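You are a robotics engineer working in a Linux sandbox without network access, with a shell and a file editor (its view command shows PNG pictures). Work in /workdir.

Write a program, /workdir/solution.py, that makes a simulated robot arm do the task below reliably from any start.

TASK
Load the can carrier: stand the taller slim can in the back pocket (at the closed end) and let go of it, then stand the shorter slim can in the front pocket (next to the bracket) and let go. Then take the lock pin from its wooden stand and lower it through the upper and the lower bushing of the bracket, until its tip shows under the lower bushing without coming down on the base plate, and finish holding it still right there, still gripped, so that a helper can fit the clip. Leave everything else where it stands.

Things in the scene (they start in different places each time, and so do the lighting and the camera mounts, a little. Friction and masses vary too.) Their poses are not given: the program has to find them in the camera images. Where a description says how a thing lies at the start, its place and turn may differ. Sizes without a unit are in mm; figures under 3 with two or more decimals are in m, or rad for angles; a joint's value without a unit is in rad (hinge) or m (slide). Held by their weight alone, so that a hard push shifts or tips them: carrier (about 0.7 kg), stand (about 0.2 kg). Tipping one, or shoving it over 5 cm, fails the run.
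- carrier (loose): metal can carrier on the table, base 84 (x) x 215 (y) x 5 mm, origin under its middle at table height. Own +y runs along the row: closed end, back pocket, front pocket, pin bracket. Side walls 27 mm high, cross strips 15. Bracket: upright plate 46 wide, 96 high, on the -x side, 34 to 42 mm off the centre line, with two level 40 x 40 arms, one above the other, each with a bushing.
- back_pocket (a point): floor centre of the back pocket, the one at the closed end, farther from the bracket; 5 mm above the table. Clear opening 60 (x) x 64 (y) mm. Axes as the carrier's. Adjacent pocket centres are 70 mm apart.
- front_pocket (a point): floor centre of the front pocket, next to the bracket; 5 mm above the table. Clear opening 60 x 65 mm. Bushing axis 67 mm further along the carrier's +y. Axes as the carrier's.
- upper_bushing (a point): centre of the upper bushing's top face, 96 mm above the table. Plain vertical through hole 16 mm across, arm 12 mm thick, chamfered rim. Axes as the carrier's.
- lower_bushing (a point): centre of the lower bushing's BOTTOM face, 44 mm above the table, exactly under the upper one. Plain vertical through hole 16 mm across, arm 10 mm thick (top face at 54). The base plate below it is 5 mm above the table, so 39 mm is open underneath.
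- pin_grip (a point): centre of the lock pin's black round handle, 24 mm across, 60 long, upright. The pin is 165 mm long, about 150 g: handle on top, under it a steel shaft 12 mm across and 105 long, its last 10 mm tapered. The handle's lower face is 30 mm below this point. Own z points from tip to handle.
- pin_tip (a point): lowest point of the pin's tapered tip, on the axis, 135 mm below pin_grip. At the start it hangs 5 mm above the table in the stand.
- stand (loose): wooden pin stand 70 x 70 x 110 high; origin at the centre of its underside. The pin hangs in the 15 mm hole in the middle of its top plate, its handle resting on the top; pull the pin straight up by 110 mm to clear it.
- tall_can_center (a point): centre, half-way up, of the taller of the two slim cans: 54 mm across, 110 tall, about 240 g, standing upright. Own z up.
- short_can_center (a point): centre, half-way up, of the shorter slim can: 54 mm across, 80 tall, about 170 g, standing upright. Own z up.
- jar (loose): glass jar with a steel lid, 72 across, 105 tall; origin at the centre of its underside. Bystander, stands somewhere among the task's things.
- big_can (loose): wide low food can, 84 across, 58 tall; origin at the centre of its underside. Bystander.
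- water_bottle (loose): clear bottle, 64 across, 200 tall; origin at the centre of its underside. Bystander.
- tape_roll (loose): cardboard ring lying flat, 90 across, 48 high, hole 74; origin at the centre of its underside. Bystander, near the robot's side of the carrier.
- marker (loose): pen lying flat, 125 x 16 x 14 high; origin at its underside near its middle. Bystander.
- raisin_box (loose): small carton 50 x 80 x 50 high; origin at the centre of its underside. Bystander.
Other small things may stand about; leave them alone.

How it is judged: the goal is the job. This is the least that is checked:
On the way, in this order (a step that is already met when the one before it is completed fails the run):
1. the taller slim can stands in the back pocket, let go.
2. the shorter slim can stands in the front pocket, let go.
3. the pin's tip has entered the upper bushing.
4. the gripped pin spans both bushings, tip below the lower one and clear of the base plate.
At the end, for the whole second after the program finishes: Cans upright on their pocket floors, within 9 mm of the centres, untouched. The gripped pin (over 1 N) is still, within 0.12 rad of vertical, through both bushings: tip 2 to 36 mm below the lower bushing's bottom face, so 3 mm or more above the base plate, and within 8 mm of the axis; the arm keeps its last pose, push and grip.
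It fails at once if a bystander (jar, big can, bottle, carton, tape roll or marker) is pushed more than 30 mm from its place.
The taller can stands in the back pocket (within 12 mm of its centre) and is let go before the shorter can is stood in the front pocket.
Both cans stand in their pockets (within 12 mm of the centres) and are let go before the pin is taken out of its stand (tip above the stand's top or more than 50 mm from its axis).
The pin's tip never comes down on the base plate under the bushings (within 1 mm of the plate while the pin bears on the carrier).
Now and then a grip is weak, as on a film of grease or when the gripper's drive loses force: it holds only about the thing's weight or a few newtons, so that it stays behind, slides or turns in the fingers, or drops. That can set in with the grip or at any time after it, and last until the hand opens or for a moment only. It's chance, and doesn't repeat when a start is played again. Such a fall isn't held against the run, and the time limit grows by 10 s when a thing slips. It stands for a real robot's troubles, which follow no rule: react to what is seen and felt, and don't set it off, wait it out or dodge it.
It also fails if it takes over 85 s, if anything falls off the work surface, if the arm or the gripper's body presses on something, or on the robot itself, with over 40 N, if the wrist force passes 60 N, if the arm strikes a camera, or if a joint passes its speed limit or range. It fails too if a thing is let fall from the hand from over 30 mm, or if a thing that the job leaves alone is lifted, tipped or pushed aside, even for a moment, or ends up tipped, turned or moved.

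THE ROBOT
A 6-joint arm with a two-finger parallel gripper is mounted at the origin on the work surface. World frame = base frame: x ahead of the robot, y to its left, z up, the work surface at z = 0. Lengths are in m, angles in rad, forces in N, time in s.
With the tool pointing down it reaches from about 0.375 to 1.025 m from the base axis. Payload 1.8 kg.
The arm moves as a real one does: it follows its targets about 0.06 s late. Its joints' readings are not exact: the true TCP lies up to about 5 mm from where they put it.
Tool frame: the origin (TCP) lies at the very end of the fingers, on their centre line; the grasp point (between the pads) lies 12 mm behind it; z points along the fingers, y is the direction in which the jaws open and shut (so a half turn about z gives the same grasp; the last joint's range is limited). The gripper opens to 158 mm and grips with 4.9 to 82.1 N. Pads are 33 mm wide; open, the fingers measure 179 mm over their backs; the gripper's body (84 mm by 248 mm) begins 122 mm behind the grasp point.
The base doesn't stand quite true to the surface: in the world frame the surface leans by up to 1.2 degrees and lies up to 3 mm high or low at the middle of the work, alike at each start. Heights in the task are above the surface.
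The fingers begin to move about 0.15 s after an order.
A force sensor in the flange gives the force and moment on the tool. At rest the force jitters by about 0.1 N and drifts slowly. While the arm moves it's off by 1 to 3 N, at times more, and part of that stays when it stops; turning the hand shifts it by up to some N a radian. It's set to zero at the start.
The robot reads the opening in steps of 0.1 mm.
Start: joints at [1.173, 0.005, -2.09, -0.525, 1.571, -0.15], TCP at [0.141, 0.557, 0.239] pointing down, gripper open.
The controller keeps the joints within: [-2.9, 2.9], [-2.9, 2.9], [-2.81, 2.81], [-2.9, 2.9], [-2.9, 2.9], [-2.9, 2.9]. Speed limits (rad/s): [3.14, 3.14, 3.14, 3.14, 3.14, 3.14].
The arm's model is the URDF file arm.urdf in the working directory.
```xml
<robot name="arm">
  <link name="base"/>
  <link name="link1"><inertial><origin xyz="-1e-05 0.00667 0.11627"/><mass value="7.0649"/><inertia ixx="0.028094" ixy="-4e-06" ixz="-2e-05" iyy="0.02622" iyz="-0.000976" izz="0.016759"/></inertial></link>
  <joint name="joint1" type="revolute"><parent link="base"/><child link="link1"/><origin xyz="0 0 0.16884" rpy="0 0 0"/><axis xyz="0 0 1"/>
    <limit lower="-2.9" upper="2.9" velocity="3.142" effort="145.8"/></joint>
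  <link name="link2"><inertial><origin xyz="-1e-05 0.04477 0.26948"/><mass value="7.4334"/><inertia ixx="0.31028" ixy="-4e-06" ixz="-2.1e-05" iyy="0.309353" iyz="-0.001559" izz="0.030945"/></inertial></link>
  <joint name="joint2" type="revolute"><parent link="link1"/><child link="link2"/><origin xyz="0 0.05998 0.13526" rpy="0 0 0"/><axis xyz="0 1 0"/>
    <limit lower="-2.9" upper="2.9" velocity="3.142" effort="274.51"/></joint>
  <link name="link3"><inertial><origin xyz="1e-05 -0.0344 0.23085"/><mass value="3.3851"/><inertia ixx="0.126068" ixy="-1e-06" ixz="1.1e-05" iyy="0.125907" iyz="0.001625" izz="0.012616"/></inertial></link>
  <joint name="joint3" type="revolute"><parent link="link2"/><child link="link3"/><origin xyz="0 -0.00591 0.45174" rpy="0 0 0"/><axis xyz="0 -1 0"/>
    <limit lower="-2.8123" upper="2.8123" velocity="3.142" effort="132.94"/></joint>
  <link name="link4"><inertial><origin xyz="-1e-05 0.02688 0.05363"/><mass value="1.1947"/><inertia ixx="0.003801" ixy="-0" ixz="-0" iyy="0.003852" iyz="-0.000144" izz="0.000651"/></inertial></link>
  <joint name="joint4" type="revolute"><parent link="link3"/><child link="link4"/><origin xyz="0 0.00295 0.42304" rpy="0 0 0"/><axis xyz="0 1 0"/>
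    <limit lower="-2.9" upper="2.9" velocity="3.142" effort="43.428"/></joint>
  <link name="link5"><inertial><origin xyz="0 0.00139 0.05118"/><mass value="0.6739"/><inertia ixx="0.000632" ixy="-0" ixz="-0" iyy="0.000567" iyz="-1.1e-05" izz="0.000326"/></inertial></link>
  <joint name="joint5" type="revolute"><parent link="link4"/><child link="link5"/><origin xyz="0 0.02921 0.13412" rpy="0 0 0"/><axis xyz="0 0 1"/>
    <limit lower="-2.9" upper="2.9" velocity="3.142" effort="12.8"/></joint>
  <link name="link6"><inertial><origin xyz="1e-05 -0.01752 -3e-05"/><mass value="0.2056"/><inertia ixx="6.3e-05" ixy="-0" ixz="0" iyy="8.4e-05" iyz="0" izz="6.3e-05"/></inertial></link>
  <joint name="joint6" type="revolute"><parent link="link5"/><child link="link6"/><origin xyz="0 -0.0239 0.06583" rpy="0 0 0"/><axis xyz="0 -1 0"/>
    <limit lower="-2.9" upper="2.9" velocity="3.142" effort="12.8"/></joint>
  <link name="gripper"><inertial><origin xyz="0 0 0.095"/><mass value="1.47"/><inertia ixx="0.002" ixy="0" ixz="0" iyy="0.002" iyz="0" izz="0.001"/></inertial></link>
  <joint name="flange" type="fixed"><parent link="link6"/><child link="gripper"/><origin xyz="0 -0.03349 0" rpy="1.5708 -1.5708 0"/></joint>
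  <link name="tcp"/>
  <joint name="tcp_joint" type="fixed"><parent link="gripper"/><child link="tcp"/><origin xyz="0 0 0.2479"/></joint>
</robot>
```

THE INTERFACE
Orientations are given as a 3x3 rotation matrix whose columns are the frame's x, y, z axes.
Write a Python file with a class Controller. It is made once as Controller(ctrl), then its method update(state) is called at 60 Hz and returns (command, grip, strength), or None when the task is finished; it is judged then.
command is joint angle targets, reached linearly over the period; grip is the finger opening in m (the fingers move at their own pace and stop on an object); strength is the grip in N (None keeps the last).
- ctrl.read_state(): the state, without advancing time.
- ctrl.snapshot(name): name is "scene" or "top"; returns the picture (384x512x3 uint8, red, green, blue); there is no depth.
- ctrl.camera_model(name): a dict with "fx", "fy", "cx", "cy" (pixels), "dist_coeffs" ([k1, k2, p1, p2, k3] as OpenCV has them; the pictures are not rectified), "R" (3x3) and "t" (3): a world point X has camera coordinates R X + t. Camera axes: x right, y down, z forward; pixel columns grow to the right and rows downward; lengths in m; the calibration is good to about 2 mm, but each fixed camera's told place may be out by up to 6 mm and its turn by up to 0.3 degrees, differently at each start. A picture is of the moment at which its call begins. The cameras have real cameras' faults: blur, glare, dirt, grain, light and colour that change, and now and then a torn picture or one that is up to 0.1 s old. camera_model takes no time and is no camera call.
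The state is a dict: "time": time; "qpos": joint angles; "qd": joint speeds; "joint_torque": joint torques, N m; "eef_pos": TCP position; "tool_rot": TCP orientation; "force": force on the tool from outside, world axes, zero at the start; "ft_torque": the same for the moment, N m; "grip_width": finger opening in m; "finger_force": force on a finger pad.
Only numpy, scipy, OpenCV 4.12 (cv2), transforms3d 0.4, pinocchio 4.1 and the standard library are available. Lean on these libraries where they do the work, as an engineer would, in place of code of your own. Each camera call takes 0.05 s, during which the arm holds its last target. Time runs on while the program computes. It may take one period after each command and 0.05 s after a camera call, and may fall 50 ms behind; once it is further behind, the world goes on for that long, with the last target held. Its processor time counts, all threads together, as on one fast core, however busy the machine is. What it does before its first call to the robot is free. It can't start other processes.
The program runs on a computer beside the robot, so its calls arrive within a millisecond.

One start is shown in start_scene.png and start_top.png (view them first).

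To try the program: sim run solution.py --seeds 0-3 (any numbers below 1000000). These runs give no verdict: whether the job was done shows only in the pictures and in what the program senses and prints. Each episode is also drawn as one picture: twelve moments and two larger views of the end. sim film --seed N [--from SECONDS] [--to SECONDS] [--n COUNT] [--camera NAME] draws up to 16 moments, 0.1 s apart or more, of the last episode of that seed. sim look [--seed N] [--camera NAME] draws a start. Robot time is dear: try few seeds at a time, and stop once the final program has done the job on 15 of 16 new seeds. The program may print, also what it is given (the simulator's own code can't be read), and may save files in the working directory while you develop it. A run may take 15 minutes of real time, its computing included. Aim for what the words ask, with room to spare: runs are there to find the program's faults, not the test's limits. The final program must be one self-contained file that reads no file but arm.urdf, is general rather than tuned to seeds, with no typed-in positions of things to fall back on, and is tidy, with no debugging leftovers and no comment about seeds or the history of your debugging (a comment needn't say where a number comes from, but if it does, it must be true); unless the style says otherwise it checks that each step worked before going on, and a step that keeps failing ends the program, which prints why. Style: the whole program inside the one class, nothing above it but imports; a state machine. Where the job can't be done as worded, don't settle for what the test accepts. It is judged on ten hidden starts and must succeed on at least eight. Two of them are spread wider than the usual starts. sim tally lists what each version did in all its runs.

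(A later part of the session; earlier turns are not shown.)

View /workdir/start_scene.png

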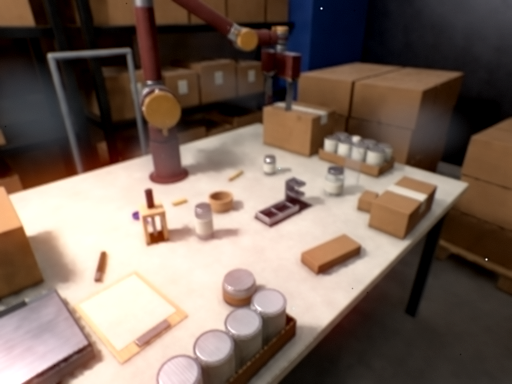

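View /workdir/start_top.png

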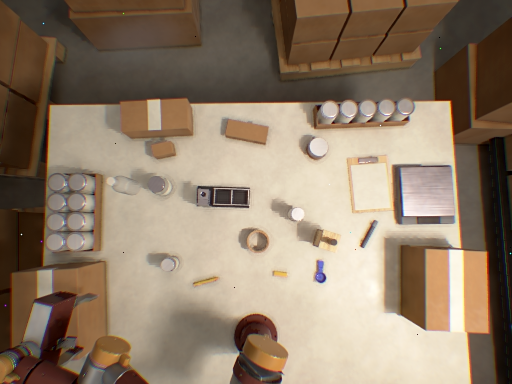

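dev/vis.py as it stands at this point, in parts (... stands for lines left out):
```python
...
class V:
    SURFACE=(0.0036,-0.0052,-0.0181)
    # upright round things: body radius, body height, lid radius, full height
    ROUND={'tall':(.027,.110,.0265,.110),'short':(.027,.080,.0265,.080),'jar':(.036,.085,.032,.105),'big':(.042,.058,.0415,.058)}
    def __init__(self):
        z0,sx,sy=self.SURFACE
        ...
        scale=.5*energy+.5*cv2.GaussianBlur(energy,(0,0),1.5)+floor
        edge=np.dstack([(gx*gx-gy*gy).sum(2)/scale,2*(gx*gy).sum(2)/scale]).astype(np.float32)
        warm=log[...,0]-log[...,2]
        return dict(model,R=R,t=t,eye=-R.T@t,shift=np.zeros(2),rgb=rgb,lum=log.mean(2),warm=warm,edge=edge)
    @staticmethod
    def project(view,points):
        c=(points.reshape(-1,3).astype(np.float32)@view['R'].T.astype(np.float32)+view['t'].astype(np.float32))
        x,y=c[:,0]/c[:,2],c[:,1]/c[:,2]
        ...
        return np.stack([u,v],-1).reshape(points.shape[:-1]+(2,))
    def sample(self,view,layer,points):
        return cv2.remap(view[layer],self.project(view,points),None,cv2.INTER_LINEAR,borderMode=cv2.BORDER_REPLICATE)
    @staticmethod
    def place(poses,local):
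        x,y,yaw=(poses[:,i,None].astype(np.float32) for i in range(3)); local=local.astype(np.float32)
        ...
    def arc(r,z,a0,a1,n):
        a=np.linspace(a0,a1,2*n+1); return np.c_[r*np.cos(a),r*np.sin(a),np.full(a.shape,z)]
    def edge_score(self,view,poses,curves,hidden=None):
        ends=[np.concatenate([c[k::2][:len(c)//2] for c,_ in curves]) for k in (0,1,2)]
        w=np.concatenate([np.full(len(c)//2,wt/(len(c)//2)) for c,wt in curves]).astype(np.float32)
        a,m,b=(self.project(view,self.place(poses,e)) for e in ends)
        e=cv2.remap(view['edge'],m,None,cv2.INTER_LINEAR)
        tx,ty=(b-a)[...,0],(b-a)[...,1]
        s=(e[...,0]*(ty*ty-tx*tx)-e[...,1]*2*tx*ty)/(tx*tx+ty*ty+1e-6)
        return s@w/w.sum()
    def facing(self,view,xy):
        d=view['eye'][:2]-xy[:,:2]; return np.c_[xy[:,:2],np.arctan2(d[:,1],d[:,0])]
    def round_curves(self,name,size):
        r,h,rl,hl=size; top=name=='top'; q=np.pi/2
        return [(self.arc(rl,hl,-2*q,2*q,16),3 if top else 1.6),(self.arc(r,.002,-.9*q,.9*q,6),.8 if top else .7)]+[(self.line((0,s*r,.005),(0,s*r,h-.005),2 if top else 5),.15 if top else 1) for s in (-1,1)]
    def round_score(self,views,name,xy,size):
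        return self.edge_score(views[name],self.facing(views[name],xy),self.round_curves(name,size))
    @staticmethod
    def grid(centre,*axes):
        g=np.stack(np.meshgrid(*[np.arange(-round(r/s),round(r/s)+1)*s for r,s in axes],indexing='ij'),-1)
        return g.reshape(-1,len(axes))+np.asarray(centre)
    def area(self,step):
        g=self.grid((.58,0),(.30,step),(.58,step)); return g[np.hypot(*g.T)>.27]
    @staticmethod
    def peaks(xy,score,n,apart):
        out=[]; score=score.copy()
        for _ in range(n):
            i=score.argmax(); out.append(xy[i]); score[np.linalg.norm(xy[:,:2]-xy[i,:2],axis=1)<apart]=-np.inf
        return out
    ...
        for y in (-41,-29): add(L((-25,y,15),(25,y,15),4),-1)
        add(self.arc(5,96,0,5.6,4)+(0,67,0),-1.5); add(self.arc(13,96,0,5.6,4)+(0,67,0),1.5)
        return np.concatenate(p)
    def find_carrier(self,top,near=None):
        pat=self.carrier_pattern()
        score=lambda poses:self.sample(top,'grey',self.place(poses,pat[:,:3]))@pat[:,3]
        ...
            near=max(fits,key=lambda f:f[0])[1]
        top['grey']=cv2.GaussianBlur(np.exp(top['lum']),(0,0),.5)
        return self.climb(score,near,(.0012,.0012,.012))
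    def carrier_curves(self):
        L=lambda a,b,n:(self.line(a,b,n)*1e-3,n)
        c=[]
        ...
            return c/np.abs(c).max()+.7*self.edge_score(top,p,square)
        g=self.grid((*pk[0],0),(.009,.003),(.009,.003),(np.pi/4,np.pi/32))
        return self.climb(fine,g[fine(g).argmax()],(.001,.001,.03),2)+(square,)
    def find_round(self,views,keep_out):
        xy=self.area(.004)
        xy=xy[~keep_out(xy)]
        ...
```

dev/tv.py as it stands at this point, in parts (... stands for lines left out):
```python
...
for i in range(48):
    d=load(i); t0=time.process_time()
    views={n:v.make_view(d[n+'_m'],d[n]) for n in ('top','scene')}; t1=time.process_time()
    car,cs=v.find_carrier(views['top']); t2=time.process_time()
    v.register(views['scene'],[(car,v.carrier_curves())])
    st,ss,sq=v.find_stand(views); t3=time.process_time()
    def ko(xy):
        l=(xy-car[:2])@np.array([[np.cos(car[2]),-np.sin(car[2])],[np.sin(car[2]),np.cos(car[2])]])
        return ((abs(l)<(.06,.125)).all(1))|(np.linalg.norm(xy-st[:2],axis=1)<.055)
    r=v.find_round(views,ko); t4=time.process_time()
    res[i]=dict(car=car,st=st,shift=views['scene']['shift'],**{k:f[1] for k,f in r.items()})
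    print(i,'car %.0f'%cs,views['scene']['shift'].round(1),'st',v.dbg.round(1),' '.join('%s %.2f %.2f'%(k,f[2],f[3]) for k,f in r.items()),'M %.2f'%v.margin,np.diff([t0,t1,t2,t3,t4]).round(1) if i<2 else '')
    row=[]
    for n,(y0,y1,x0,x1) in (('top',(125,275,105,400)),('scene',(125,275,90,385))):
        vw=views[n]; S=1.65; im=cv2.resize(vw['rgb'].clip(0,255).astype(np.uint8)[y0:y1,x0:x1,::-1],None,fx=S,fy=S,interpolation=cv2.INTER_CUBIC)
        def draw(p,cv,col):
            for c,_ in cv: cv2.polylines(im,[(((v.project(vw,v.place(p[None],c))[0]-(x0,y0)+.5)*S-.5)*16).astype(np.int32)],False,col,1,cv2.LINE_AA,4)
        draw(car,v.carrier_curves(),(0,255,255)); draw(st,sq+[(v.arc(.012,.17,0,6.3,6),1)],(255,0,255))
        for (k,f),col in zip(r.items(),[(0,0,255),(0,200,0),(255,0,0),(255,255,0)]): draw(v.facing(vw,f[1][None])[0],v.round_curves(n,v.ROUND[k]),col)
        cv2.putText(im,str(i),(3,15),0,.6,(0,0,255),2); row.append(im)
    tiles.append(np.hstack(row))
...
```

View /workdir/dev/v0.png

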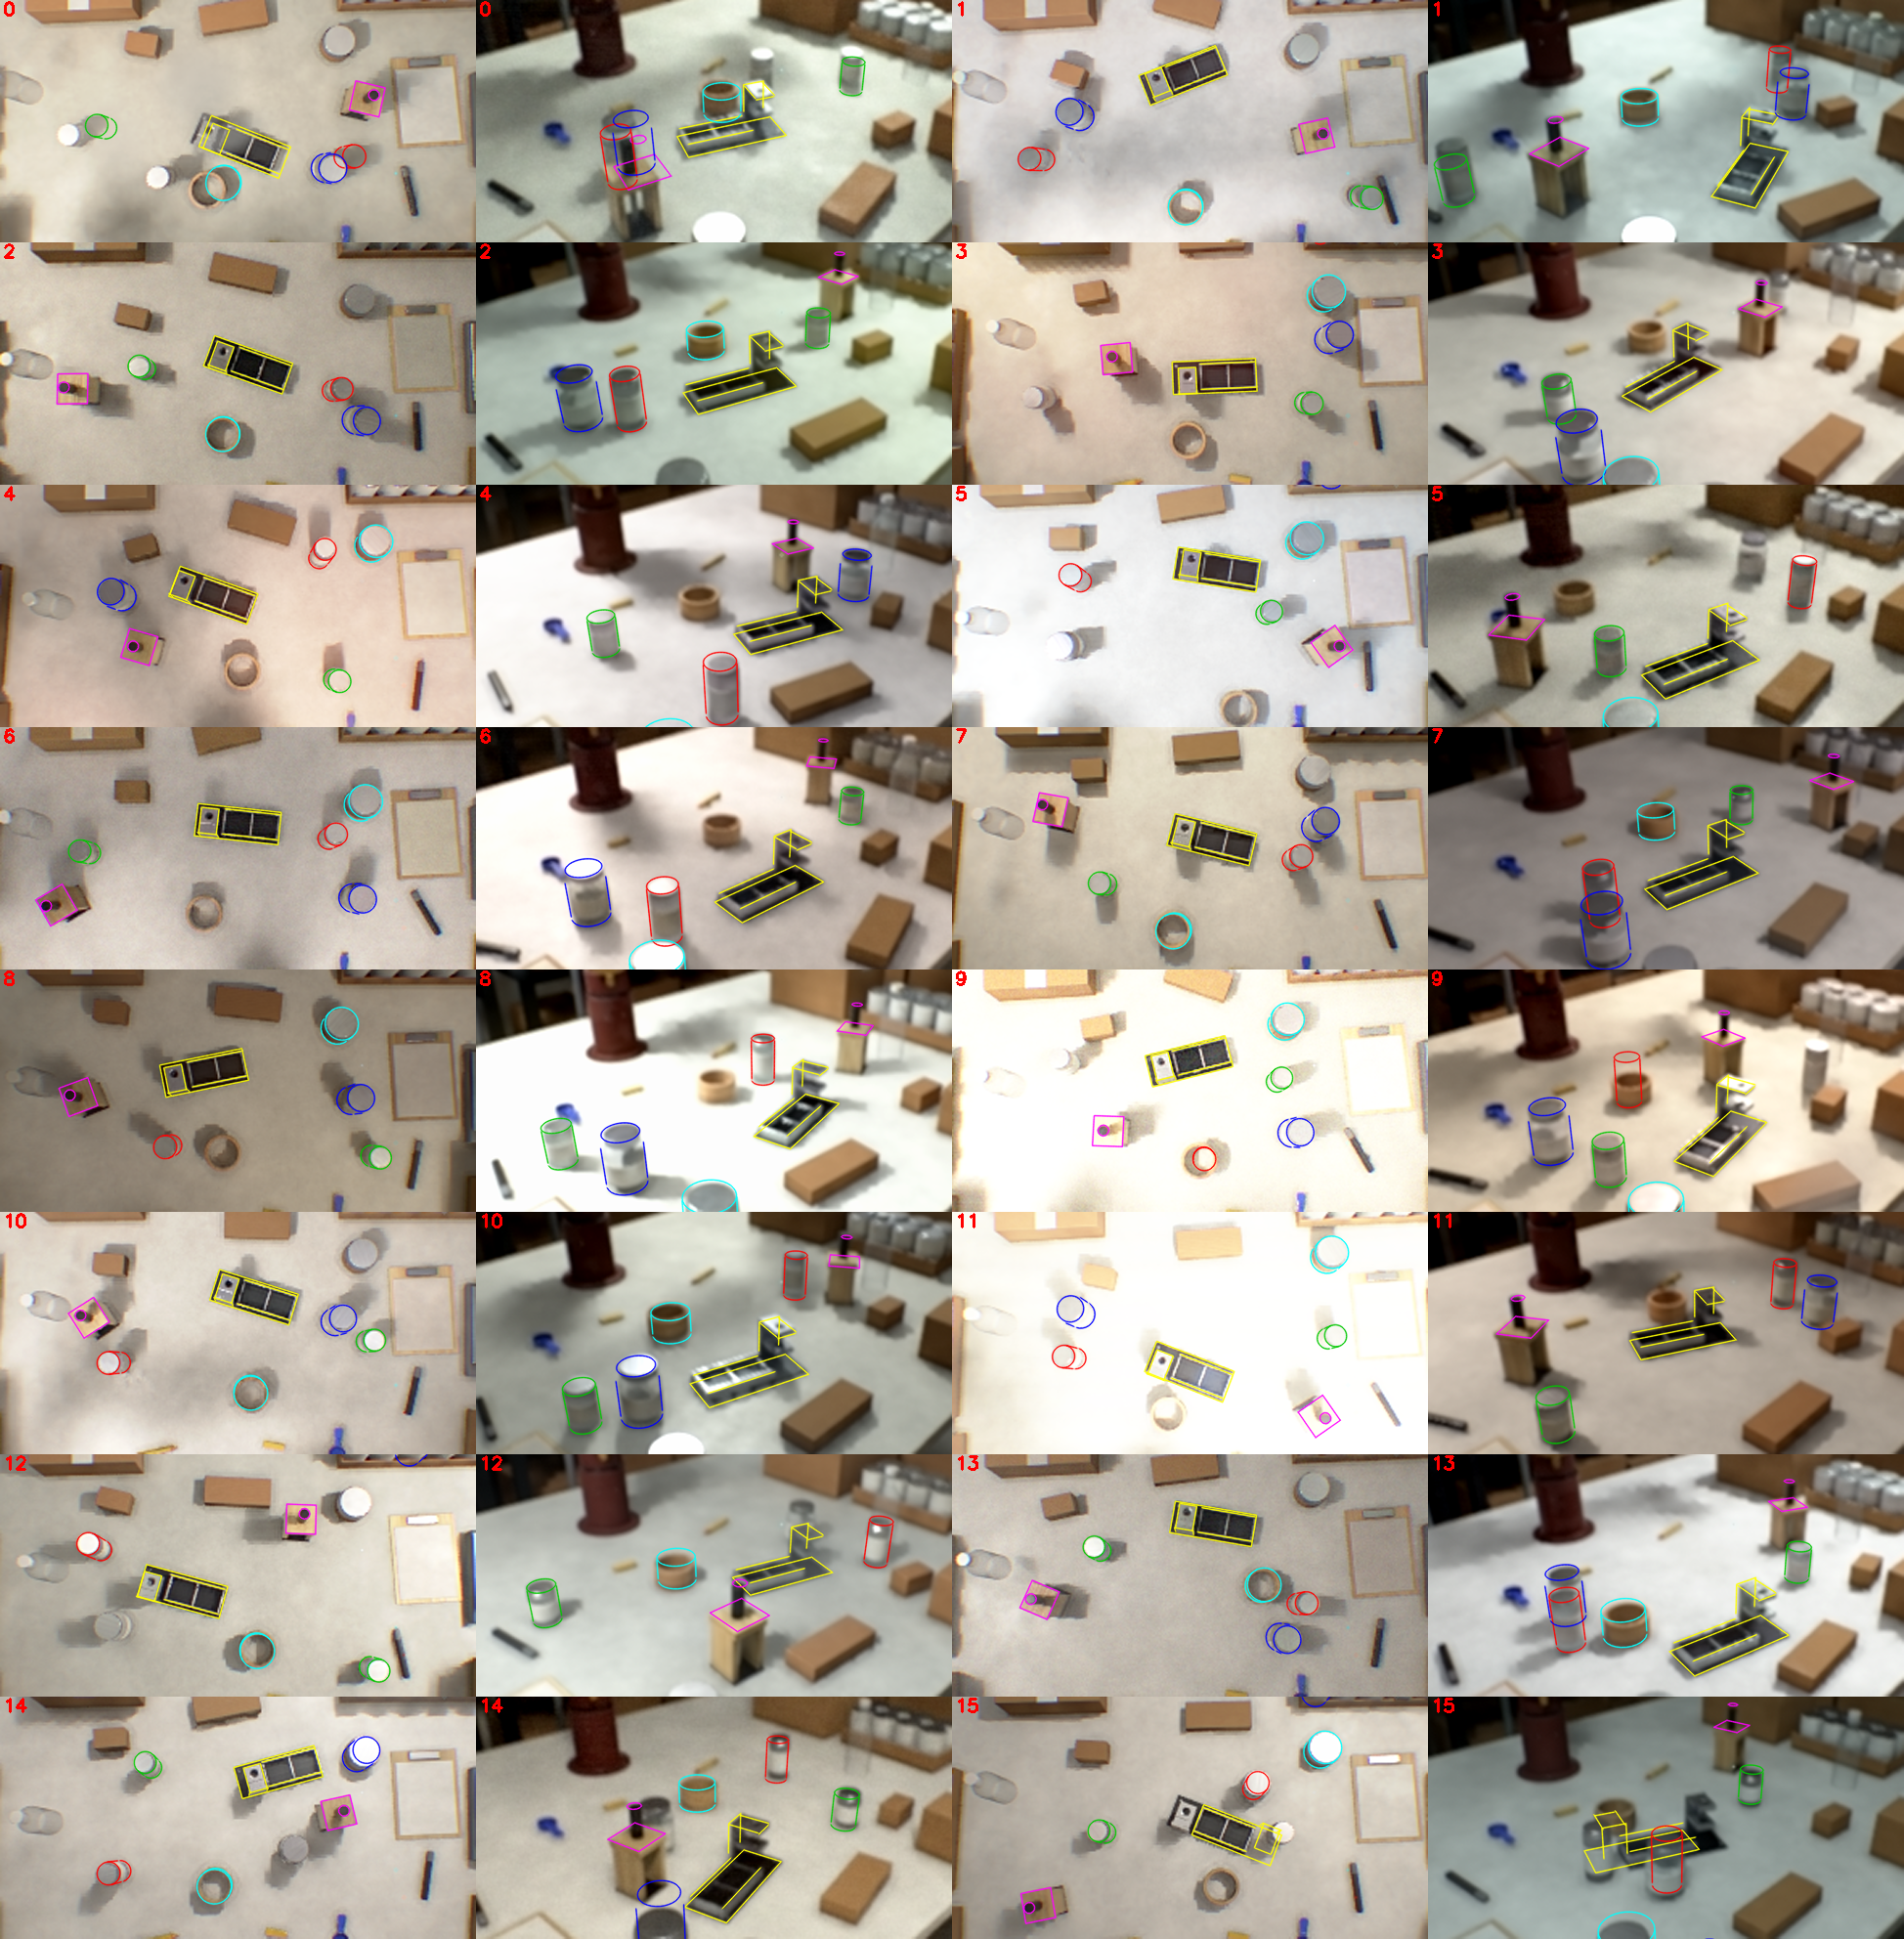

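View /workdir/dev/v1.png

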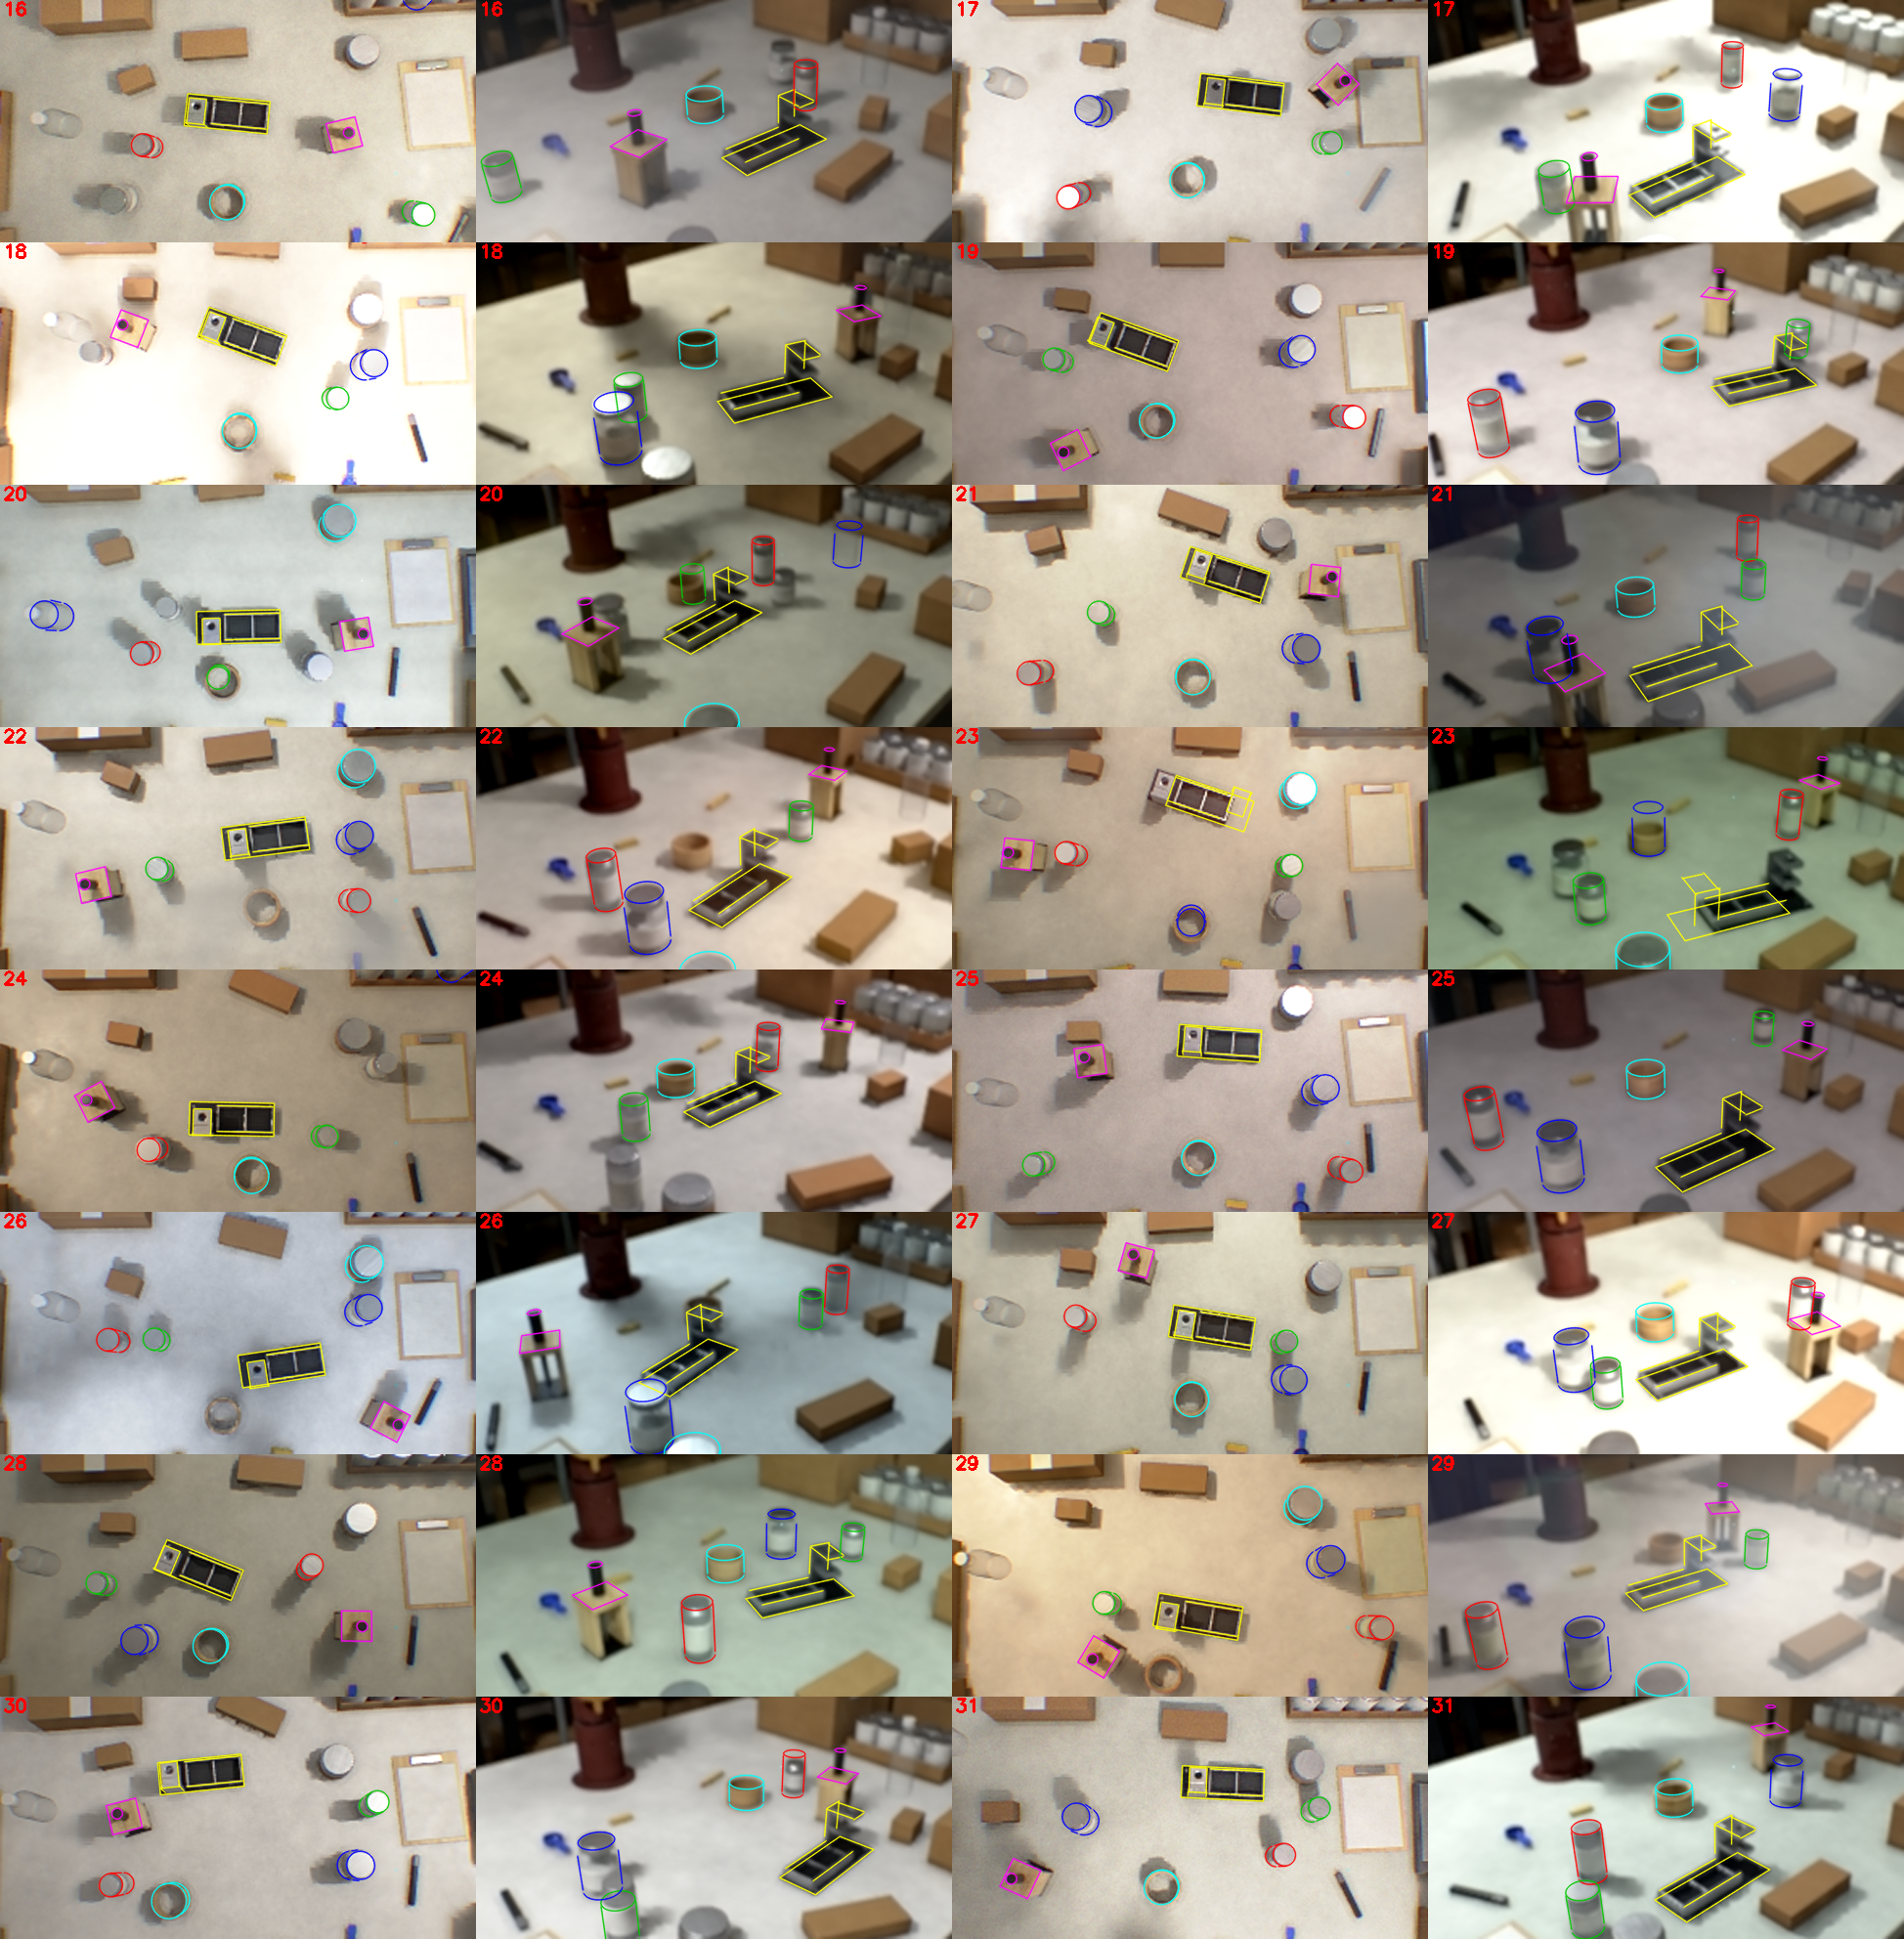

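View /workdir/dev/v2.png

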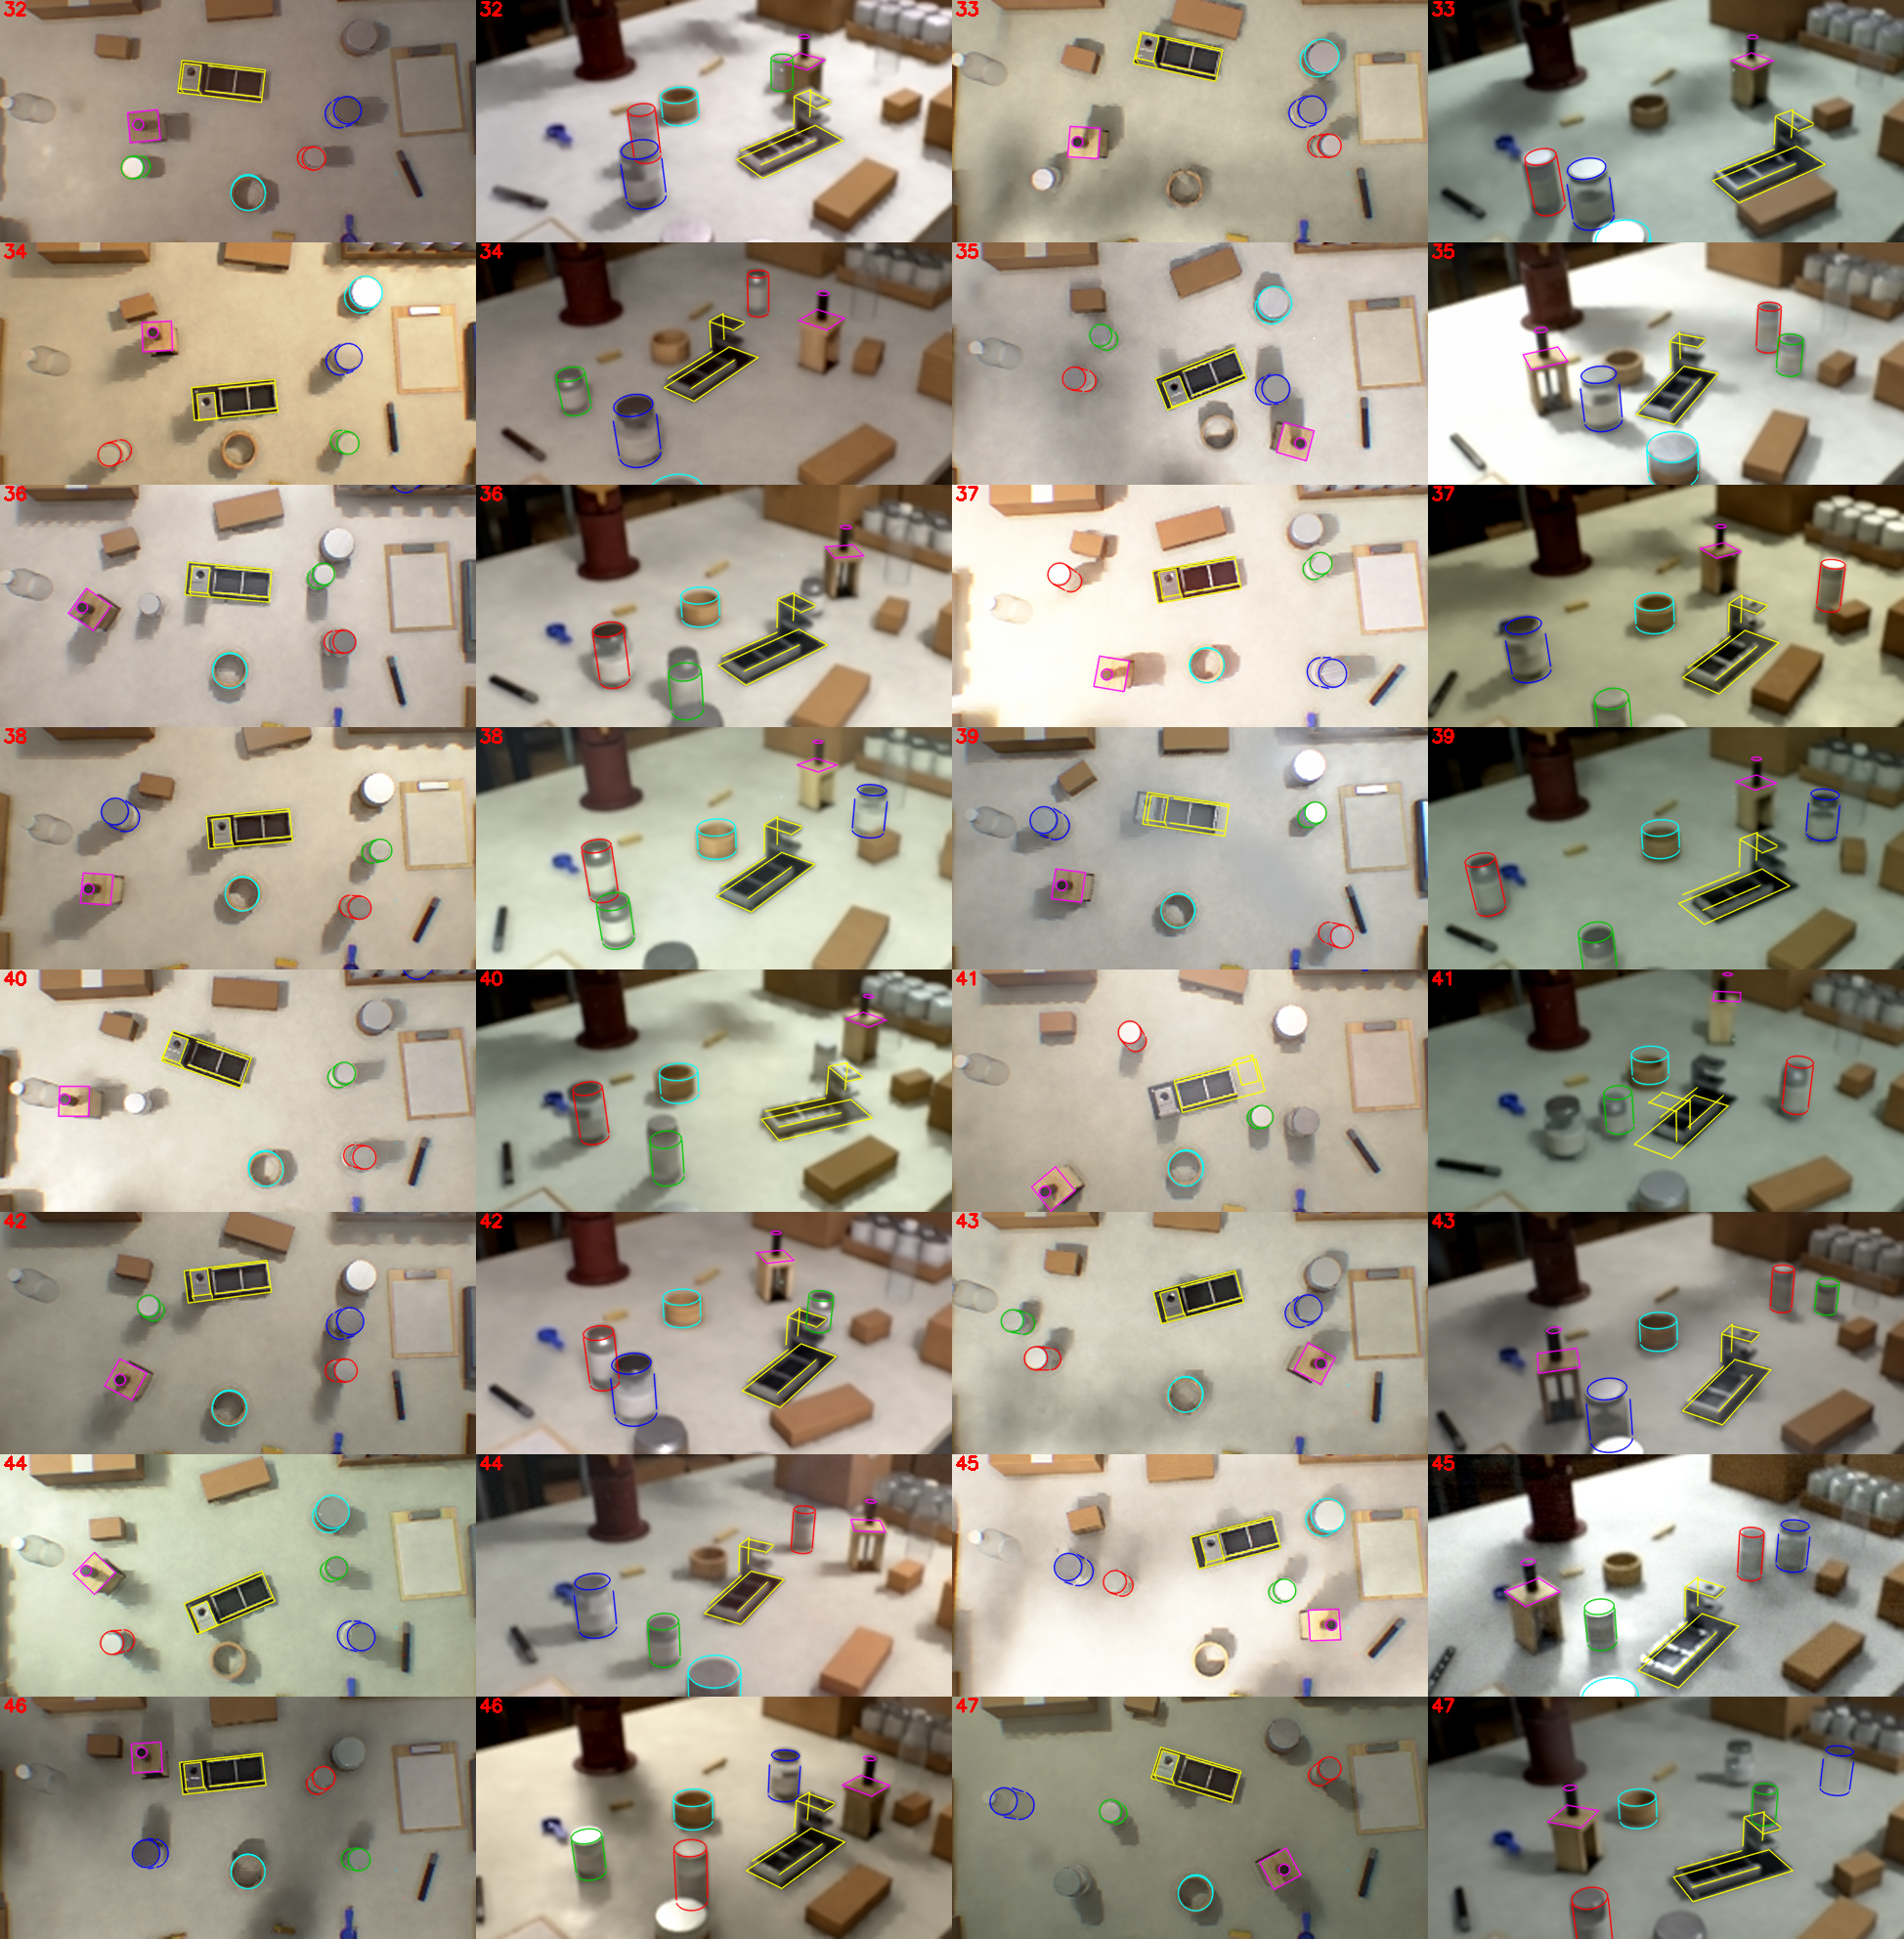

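```bash
cd /workdir/dev; python - <<'E'
s=open('vis.py').read()
a=s.index("    def find_carrier"); b=s.index("    def carrier_curves")
s=s[:a]+'''    def carrier_guesses(self,top):
        step=.003
        ortho=lambda g,n:g.reshape(n,-1,3)
        cells=self.grid((.58,0,.015),(.36,step),(.5,step),(0,1)).reshape(241,-1,3)
        detail=lambda im:cv2.GaussianBlur(im,(0,0),.8)-.85*cv2.GaussianBlur(im,(0,0),5)
        plan=detail(self.sample(top,'grey',cells))
        x,y=np.mgrid[-120:121,-120:121]
        shade=np.ones(x.shape,np.float32)
        shade[(abs(x)<=42)&(abs(y)<=107)]=.2
        shade[(abs(x)<=34)&(y>=-106)&(y<=37)]=.8
        shade[(abs(x)<30)&((abs(y)<=32)|(abs(y+70)<=32))]=.25
        shade[(x>=-38)&(x<=28)&(abs(y-69)<=23)]=.7
        out=[]
        for deg in range(0,360,4):
            turned=cv2.warpAffine(shade,cv2.getRotationMatrix2D((120,120),deg,1),shade.shape,borderValue=1)
            small=detail(cv2.resize(np.pad(turned,1,'edge'),(81,81),interpolation=cv2.INTER_AREA))
            _,v,_,(j,i)=cv2.minMaxLoc(cv2.matchTemplate(plan,small,cv2.TM_CCOEFF))
            out.append((v,np.r_[cells[i+40,j+40,:2],np.radians(deg)]))
        return [p for _,p in sorted(out,key=lambda o:-o[0])[:8]]
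    def fit_carrier(self,top,guess):
        pat=self.carrier_pattern()
        return self.climb(lambda poses:self.sample(top,'grey',self.place(poses,pat[:,:3]))@pat[:,3],guess,(.0018,.0018,.018))
    def find_carrier(self,views):
        top=views['top']
        fits=[self.fit_carrier(top,g) for g in self.carrier_guesses(top)]
        pose,v=max(fits,key=lambda f:f[1])
        self.cdbg=max([f[1] for f in fits if np.cos(f[0][2]-pose[2])<.9 or np.linalg.norm(f[0][:2]-pose[:2])>.01],default=0)/v
        return pose,v
'''+s[b:]
s=s.replace("lum=log.mean(2),","lum=log.mean(2),grey=cv2.GaussianBlur(rgb.mean(2),(0,0),.5),depth=np.full(rgb.shape[:2],9,np.float32),")
s=s.replace("'big':(.042,.058,.0415,.058)}","'big':(.042,.058,.0415,.058),'tape':(.045,.048,.045,.048),'bottle':(.032,.14,.015,.2)}")
s=s.replace("""        ends=[np.concatenate([c[k::2][:len(c)//2] for c,_ in curves]) for k in (0,1,2)]
""","""        ends=[np.concatenate([c[k::2][:len(c)//2] for c,_ in curves]) for k in (1,2)]
""").replace("a,m,b=(self","m,b=(self").replace("(b-a)[...,0],(b-a)[...,1]","(b-m)[...,0],(b-m)[...,1]")
s=s.replace("""        return s@w/w.sum()""","""        if hidden is not None:
            far=np.linalg.norm(poses[:,:2]-view['eye'][:2],axis=1)[:,None]
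            s[cv2.remap(view['depth'],m,None,cv2.INTER_NEAREST,borderValue=0)<far-.03]=hidden
        return s@w/w.sum()""")
# tangent: use chord about the mid point
s=s.replace("""        ends=[np.concatenate([c[k::2][:len(c)//2] for c,_ in curves]) for k in (1,2)]
""","""        mid=np.concatenate([c[1::2] for c,_ in curves]); ends=mid,mid+.3*np.concatenate([c[2::2]-c[:-2:2] for c,_ in curves])
""")
a=s.index("    def round_curves"); b=s.index("    @staticmethod\n    def grid")
s=s[:a]+'''    def round_curves(self,name,size):
        r,h,rl,hl=size; q=np.pi/2
        lid,foot,side=(3,.8,.15) if name=='top' else (1.6,.7,1)
        if hl>.15: lid,foot,side=(1,1,1) if name=='top' else (1,.5,1)
        return [(self.arc(rl,hl,-2*q,2*q,16),lid),(self.arc(r,.002,-.9*q,.9*q,6),foot)]+[(self.line((0,s*r,.005),(0,s*r,h-.005),4),side) for s in (-1,1)]
    def round_score(self,views,name,xy,size):
        return self.edge_score(views[name],self.facing(views[name],xy),self.round_curves(name,size),.4 if name=='scene' else None)
    def shade(self,view,solids):
        view['depth'][:]=9
        for pts in sorted(solids,key=lambda p:-np.linalg.norm(p.mean(0)[:2]-view['eye'][:2])):
            hull=cv2.convexHull(np.round(self.project(view,pts)).astype(np.int32))
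            cv2.fillConvexPoly(view['depth'],hull,float(np.linalg.norm(pts.mean(0)[:2]-view['eye'][:2])))
    def drum(self,xy,r,z0,z1):
        return np.r_[self.arc(r,z0,0,6,6),self.arc(r,z1,0,6,6)]+(xy[0],xy[1],0)
'''+s[b:]
s=s.replace("self.grid((.58,0),(.30,step),(.58,step))","self.grid((.55,0),(.27,step),(.59,step))")
a=s.index("    def find_round")
s=s[:a]+'''    def find_round(self,views,keep_out,solids):
        xy=self.area(.005)
        xy=xy[~keep_out(xy)]
        scene=views['scene']; self.shade(scene,solids)
        spots={}
        for kind,size in self.ROUND.items():
            v=self.round_score(views,'top',xy,size)+self.round_score(views,'scene',xy,size)
            spots[kind]=[]
            for c in self.peaks(xy,v,8,.025):
                spots[kind].append(self.climb(lambda g:self.round_score(views,'top',g,size)+.25*self.round_score(views,'scene',g,size),c,(.002,.002),2)[0])
        for _ in range(2):
            score={k:np.array([self.round_score(views,'top',p[None],size)[0]+self.round_score(views,'scene',self.grid(p,(.0045,.0015),(.0045,.0015)),size).max() for p in spots[k]]) for k,size in self.ROUND.items()}
            kinds=list(spots); n=len(kinds)
            along=lambda a,*ax:np.expand_dims(a,[i for i in range(n) if i not in ax])
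            total=sum(along(score[k],i) for i,k in enumerate(kinds))
            for (i,a),(j,b) in itertools.combinations(enumerate(kinds),2):
                d=np.linalg.norm(np.array(spots[a])[:,None]-np.array(spots[b])[None],axis=2)
                total=total-9*along(d<self.ROUND[a][0]+self.ROUND[b][0]-.003,i,j)
            pick=np.unravel_index(total.argmax(),total.shape)
            found={k:spots[k][i] for k,i in zip(kinds,pick)}
            self.shade(scene,solids+[self.drum(p,self.ROUND[k][0]+.002,0,self.ROUND[k][3]) for k,p in found.items() if k!='bottle'])
        self.margin=total.max()-max(np.delete(total,pick[i],i).max() for i in (0,1))
        return {k:(score[k][i],found[k]) for k,i in zip(kinds,pick)}
'''
open('vis.py','w').write(s)
s=open('tv.py').read()
s=s.replace("v.find_carrier(views['top'])","v.find_carrier(views)").replace("r=v.find_round(views,ko)","""v.register(views['scene'],[(car,v.carrier_curves()),(v.facing(views['scene'],st[None])[0],[(v.line((0,s*.012,.115),(0,s*.012,.168),4),1) for s in (-1,1)]+[(v.arc(.012,.17,1.8,4.5,3),.7)]),(st,sq)])
    solids=[v.drum(st,.041,0,.11),v.drum(st,.013,.11,.17),v.drum(v.place(car[None],np.array([[-.012,.067,0]]))[0,0],.032,0,.096)]
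    r=v.find_round(views,ko,solids)""").replace("'%s %.2f %.2f'%(k,f[2],f[3])","'%s %.2f'%(k,f[0])").replace("(255,255,0)]","(255,255,0),(0,128,255),(255,255,255)]").replace("'car %.0f'%cs","'car %.0f %.2f yaw %.2f'%(cs,v.cdbg,(car[2]+np.pi)%(2*np.pi)-np.pi)").replace("'st',v.dbg.round(1),","")
s=s.replace("(125,275,105,400)","(125,275,95,390)")
open('tv.py','w').write(s)
E
export OMP_NUM_THREADS=1 OPENBLAS_NUM_THREADS=1; python tv.py
```

```text
0 car 937 0.46 yaw -0.39 [-1.6 -1. ] tall 1.52 short 1.69 jar 1.32 big 1.81 tape 1.54 bottle 1.32 M 0.40 [0.2 0.2 0.1 0.9]
1 car 855 0.63 yaw 0.36 [-1.6  4.8] tall 1.78 short 1.26 jar 1.45 big 1.91 tape 1.75 bottle 1.27 M 0.25 [0.1 0.2 0.1 0.8]
2 car 939 0.63 yaw -0.33 [-1.6  0. ] tall 1.72 short 1.34 jar 1.32 big 1.78 tape 1.72 bottle 1.56 M 0.40 
3 car 995 0.61 yaw 0.06 [1.3 2.2] tall 0.84 short 1.38 jar 1.25 big 1.76 tape 1.56 bottle 1.58 M 0.03 
4 car 981 0.55 yaw -0.33 [0. 0.] tall 1.69 short 1.42 jar 1.70 big 1.83 tape 1.54 bottle 1.40 M 0.36 
5 car 1081 0.66 yaw -0.17 [-1.   1.6] tall 1.57 short 1.89 jar 1.28 big 1.81 tape 1.74 bottle 1.26 M 0.69 
6 car 962 0.58 yaw -0.09 [0.6 0.6] tall 1.73 short 1.25 jar 1.75 big 1.78 tape 1.72 bottle 1.47 M 0.32 
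7 car 1083 0.58 yaw -0.22 [1.6 0.6] tall 1.21 short 1.40 jar 1.50 big 1.40 tape 1.60 bottle 1.40 M 0.15 
8 car 814 0.53 yaw 0.23 [2.2 3.2] tall 1.51 short 1.45 jar 1.52 big 1.74 tape 1.44 bottle 1.16 M 0.56 
9 car 1266 0.59 yaw 0.22 [-2.2  0. ] tall 1.21 short 1.75 jar 1.60 big 1.83 tape 1.60 bottle 0.94 M 0.52 
10 car 1145 0.58 yaw -0.28 [1.  2.6] tall 1.65 short 1.78 jar 1.66 big 1.84 tape 2.00 bottle 1.42 M 0.44 
11 car 1014 0.59 yaw -0.37 [-1.   1.6] tall 1.30 short 1.36 jar 1.16 big 1.60 tape 1.41 bottle 1.07 M 0.44 
12 car 1034 0.66 yaw -0.26 [-0.6  4.2] tall 1.49 short 1.54 jar 1.03 big 1.82 tape 1.35 bottle 0.97 M 0.23 
13 car 801 0.60 yaw -0.18 [-1.   1.6] tall 1.18 short 1.60 jar 1.50 big 1.49 tape 1.81 bottle 1.52 M 0.14 
14 car 1146 0.45 yaw 0.29 [-1.   1.6] tall 1.21 short 1.41 jar 1.44 big 1.66 tape 2.10 bottle 1.33 M 0.22 
15 car 1034 0.66 yaw -0.36 [0. 1.] tall 1.38 short 1.36 jar 1.32 big 1.80 tape 1.66 bottle 1.40 M 0.26 
16 car 1086 0.53 yaw -0.12 [3.8 2.2] tall 1.48 short 1.52 jar 1.27 big 1.52 tape 1.77 bottle 1.41 M 0.48 
17 car 1086 0.65 yaw -0.10 [0.  4.8] tall 1.70 short 1.69 jar 1.52 big 1.93 tape 1.50 bottle 1.50 M 0.67 
18 car 1284 0.54 yaw -0.33 [1.  2.6] tall 1.19 short 1.32 jar 1.66 big 1.62 tape 1.91 bottle 1.21 M 0.39 
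19 car 869 0.60 yaw -0.35 [-2.2  0. ] tall 1.76 short 1.39 jar 1.58 big 1.74 tape 1.33 bottle 1.31 M 0.39 
20 car 1177 0.60 yaw 0.03 [1.6 1.6] tall 1.49 short 1.07 jar 1.33 big 1.76 tape 1.64 bottle 1.50 M 0.15 
21 car 907 0.57 yaw -0.33 [-3.2  0.6] tall 1.42 short 1.19 jar 1.45 big 1.59 tape 1.94 bottle 1.42 M 0.16 
22 car 1008 0.56 yaw 0.11 [0.6 0. ] tall 1.49 short 0.94 jar 1.44 big 1.68 tape 1.58 bottle 1.51 M 0.04 
23 car 991 0.45 yaw -0.32 [0.6 0.6] tall 1.50 short 1.48 jar 1.47 big 1.75 tape 1.83 bottle 1.57 M 0.38 
24 car 912 0.61 yaw 0.00 [-0.6  3.2] tall 1.28 short 1.42 jar 1.52 big 1.83 tape 1.73 bottle 1.55 M 0.03 
25 car 922 0.58 yaw -0.10 [1.  3.2] tall 1.21 short 1.08 jar 1.53 big 1.59 tape 1.66 bottle 1.17 M 0.03 
26 car 955 0.63 yaw 0.17 [1.6 2.6] tall 1.30 short 1.25 jar 1.72 big 1.59 tape 1.71 bottle 1.30 M 0.19 
27 car 1058 0.59 yaw -0.14 [1.  1.6] tall 1.13 short 1.36 jar 1.31 big 1.73 tape 1.62 bottle 1.48 M 0.04 
28 car 774 0.63 yaw -0.37 [1.  1.6] tall 1.46 short 1.19 jar 1.50 big 1.64 tape 1.75 bottle 1.27 M 0.01 
29 car 921 0.62 yaw -0.18 [0.6 2.6] tall 1.51 short 1.41 jar 1.56 big 1.74 tape 1.68 bottle 1.53 M 0.43 
30 car 902 0.56 yaw 0.08 [2.6 2.6] tall 1.27 short 1.51 jar 1.44 big 2.00 tape 1.47 bottle 1.30 M 0.04 
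31 car 1148 0.59 yaw -0.02 [-2.6  0. ] tall 1.61 short 1.65 jar 1.22 big 1.65 tape 1.45 bottle 1.10 M 0.72 
32 car 642 0.63 yaw -0.14 [-2.2  1.6] tall 1.23 short 1.52 jar 1.45 big 1.68 tape 1.78 bottle 1.41 M 0.25 
33 car 974 0.51 yaw -0.20 [0.  0.6] tall 1.87 short 1.36 jar 1.72 big 1.81 tape 1.70 bottle 1.46 M 0.25 
34 car 1134 0.61 yaw 0.12 [1. 0.] tall 1.30 short 1.23 jar 1.40 big 1.79 tape 1.87 bottle 1.33 M 0.16 
35 car 1239 0.63 yaw 0.36 [-1.   1.6] tall 1.50 short 1.14 jar 1.32 big 1.89 tape 1.46 bottle 1.45 M 0.16 
36 car 1025 0.55 yaw -0.07 [2.6 1.6] tall 1.34 short 1.14 jar 1.51 big 1.90 tape 1.39 bottle 1.48 M 0.15 
37 car 1212 0.62 yaw 0.17 [2.2 2.6] tall 1.51 short 1.54 jar 1.44 big 1.67 tape 1.59 bottle 1.34 M 0.62 
38 car 959 0.60 yaw 0.11 [-2.2  1.6] tall 1.30 short 1.28 jar 1.19 big 1.67 tape 1.81 bottle 1.23 M 0.32 
39 car 528 0.37 yaw -0.16 [2.6 1.6] tall 1.23 short 1.95 jar 1.62 big 1.64 tape 2.01 bottle 1.27 M 0.39 
40 car 991 0.60 yaw -0.35 [ 4.2 -0.6] tall 1.54 short 1.25 jar 1.51 big 1.57 tape 1.79 bottle 1.22 M 0.11 
41 car 927 0.54 yaw 0.26 [0.6 0.6] tall 1.62 short 1.56 jar 1.49 big 1.49 tape 1.70 bottle 1.46 M 0.48 
42 car 805 0.50 yaw 0.15 [0.6 0. ] tall 1.19 short 1.24 jar 1.47 big 1.60 tape 1.82 bottle 1.45 M 0.35 
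43 car 1124 0.64 yaw 0.27 [0.6 0. ] tall 1.77 short 1.57 jar 1.69 big 1.77 tape 1.77 bottle 1.36 M 0.45 
44 car 1000 0.55 yaw 0.38 [-0.6  1. ] tall 1.31 short 1.62 jar 1.40 big 1.83 tape 1.60 bottle 1.52 M 0.23 
45 car 1197 0.57 yaw 0.25 [-0.6 -2.2] tall 1.36 short 1.43 jar 1.53 big 1.85 tape 1.52 bottle 1.17 M 0.33 
46 car 703 0.64 yaw 0.10 [1.  1.6] tall 1.39 short 1.59 jar 1.73 big 1.63 tape 1.66 bottle 1.18 M 0.40 
47 car 647 0.64 yaw -0.32 [-4.2  2.2] tall 1.54 short 1.31 jar 1.38 big 1.77 tape 1.74 bottle 1.67 M 0.41
```

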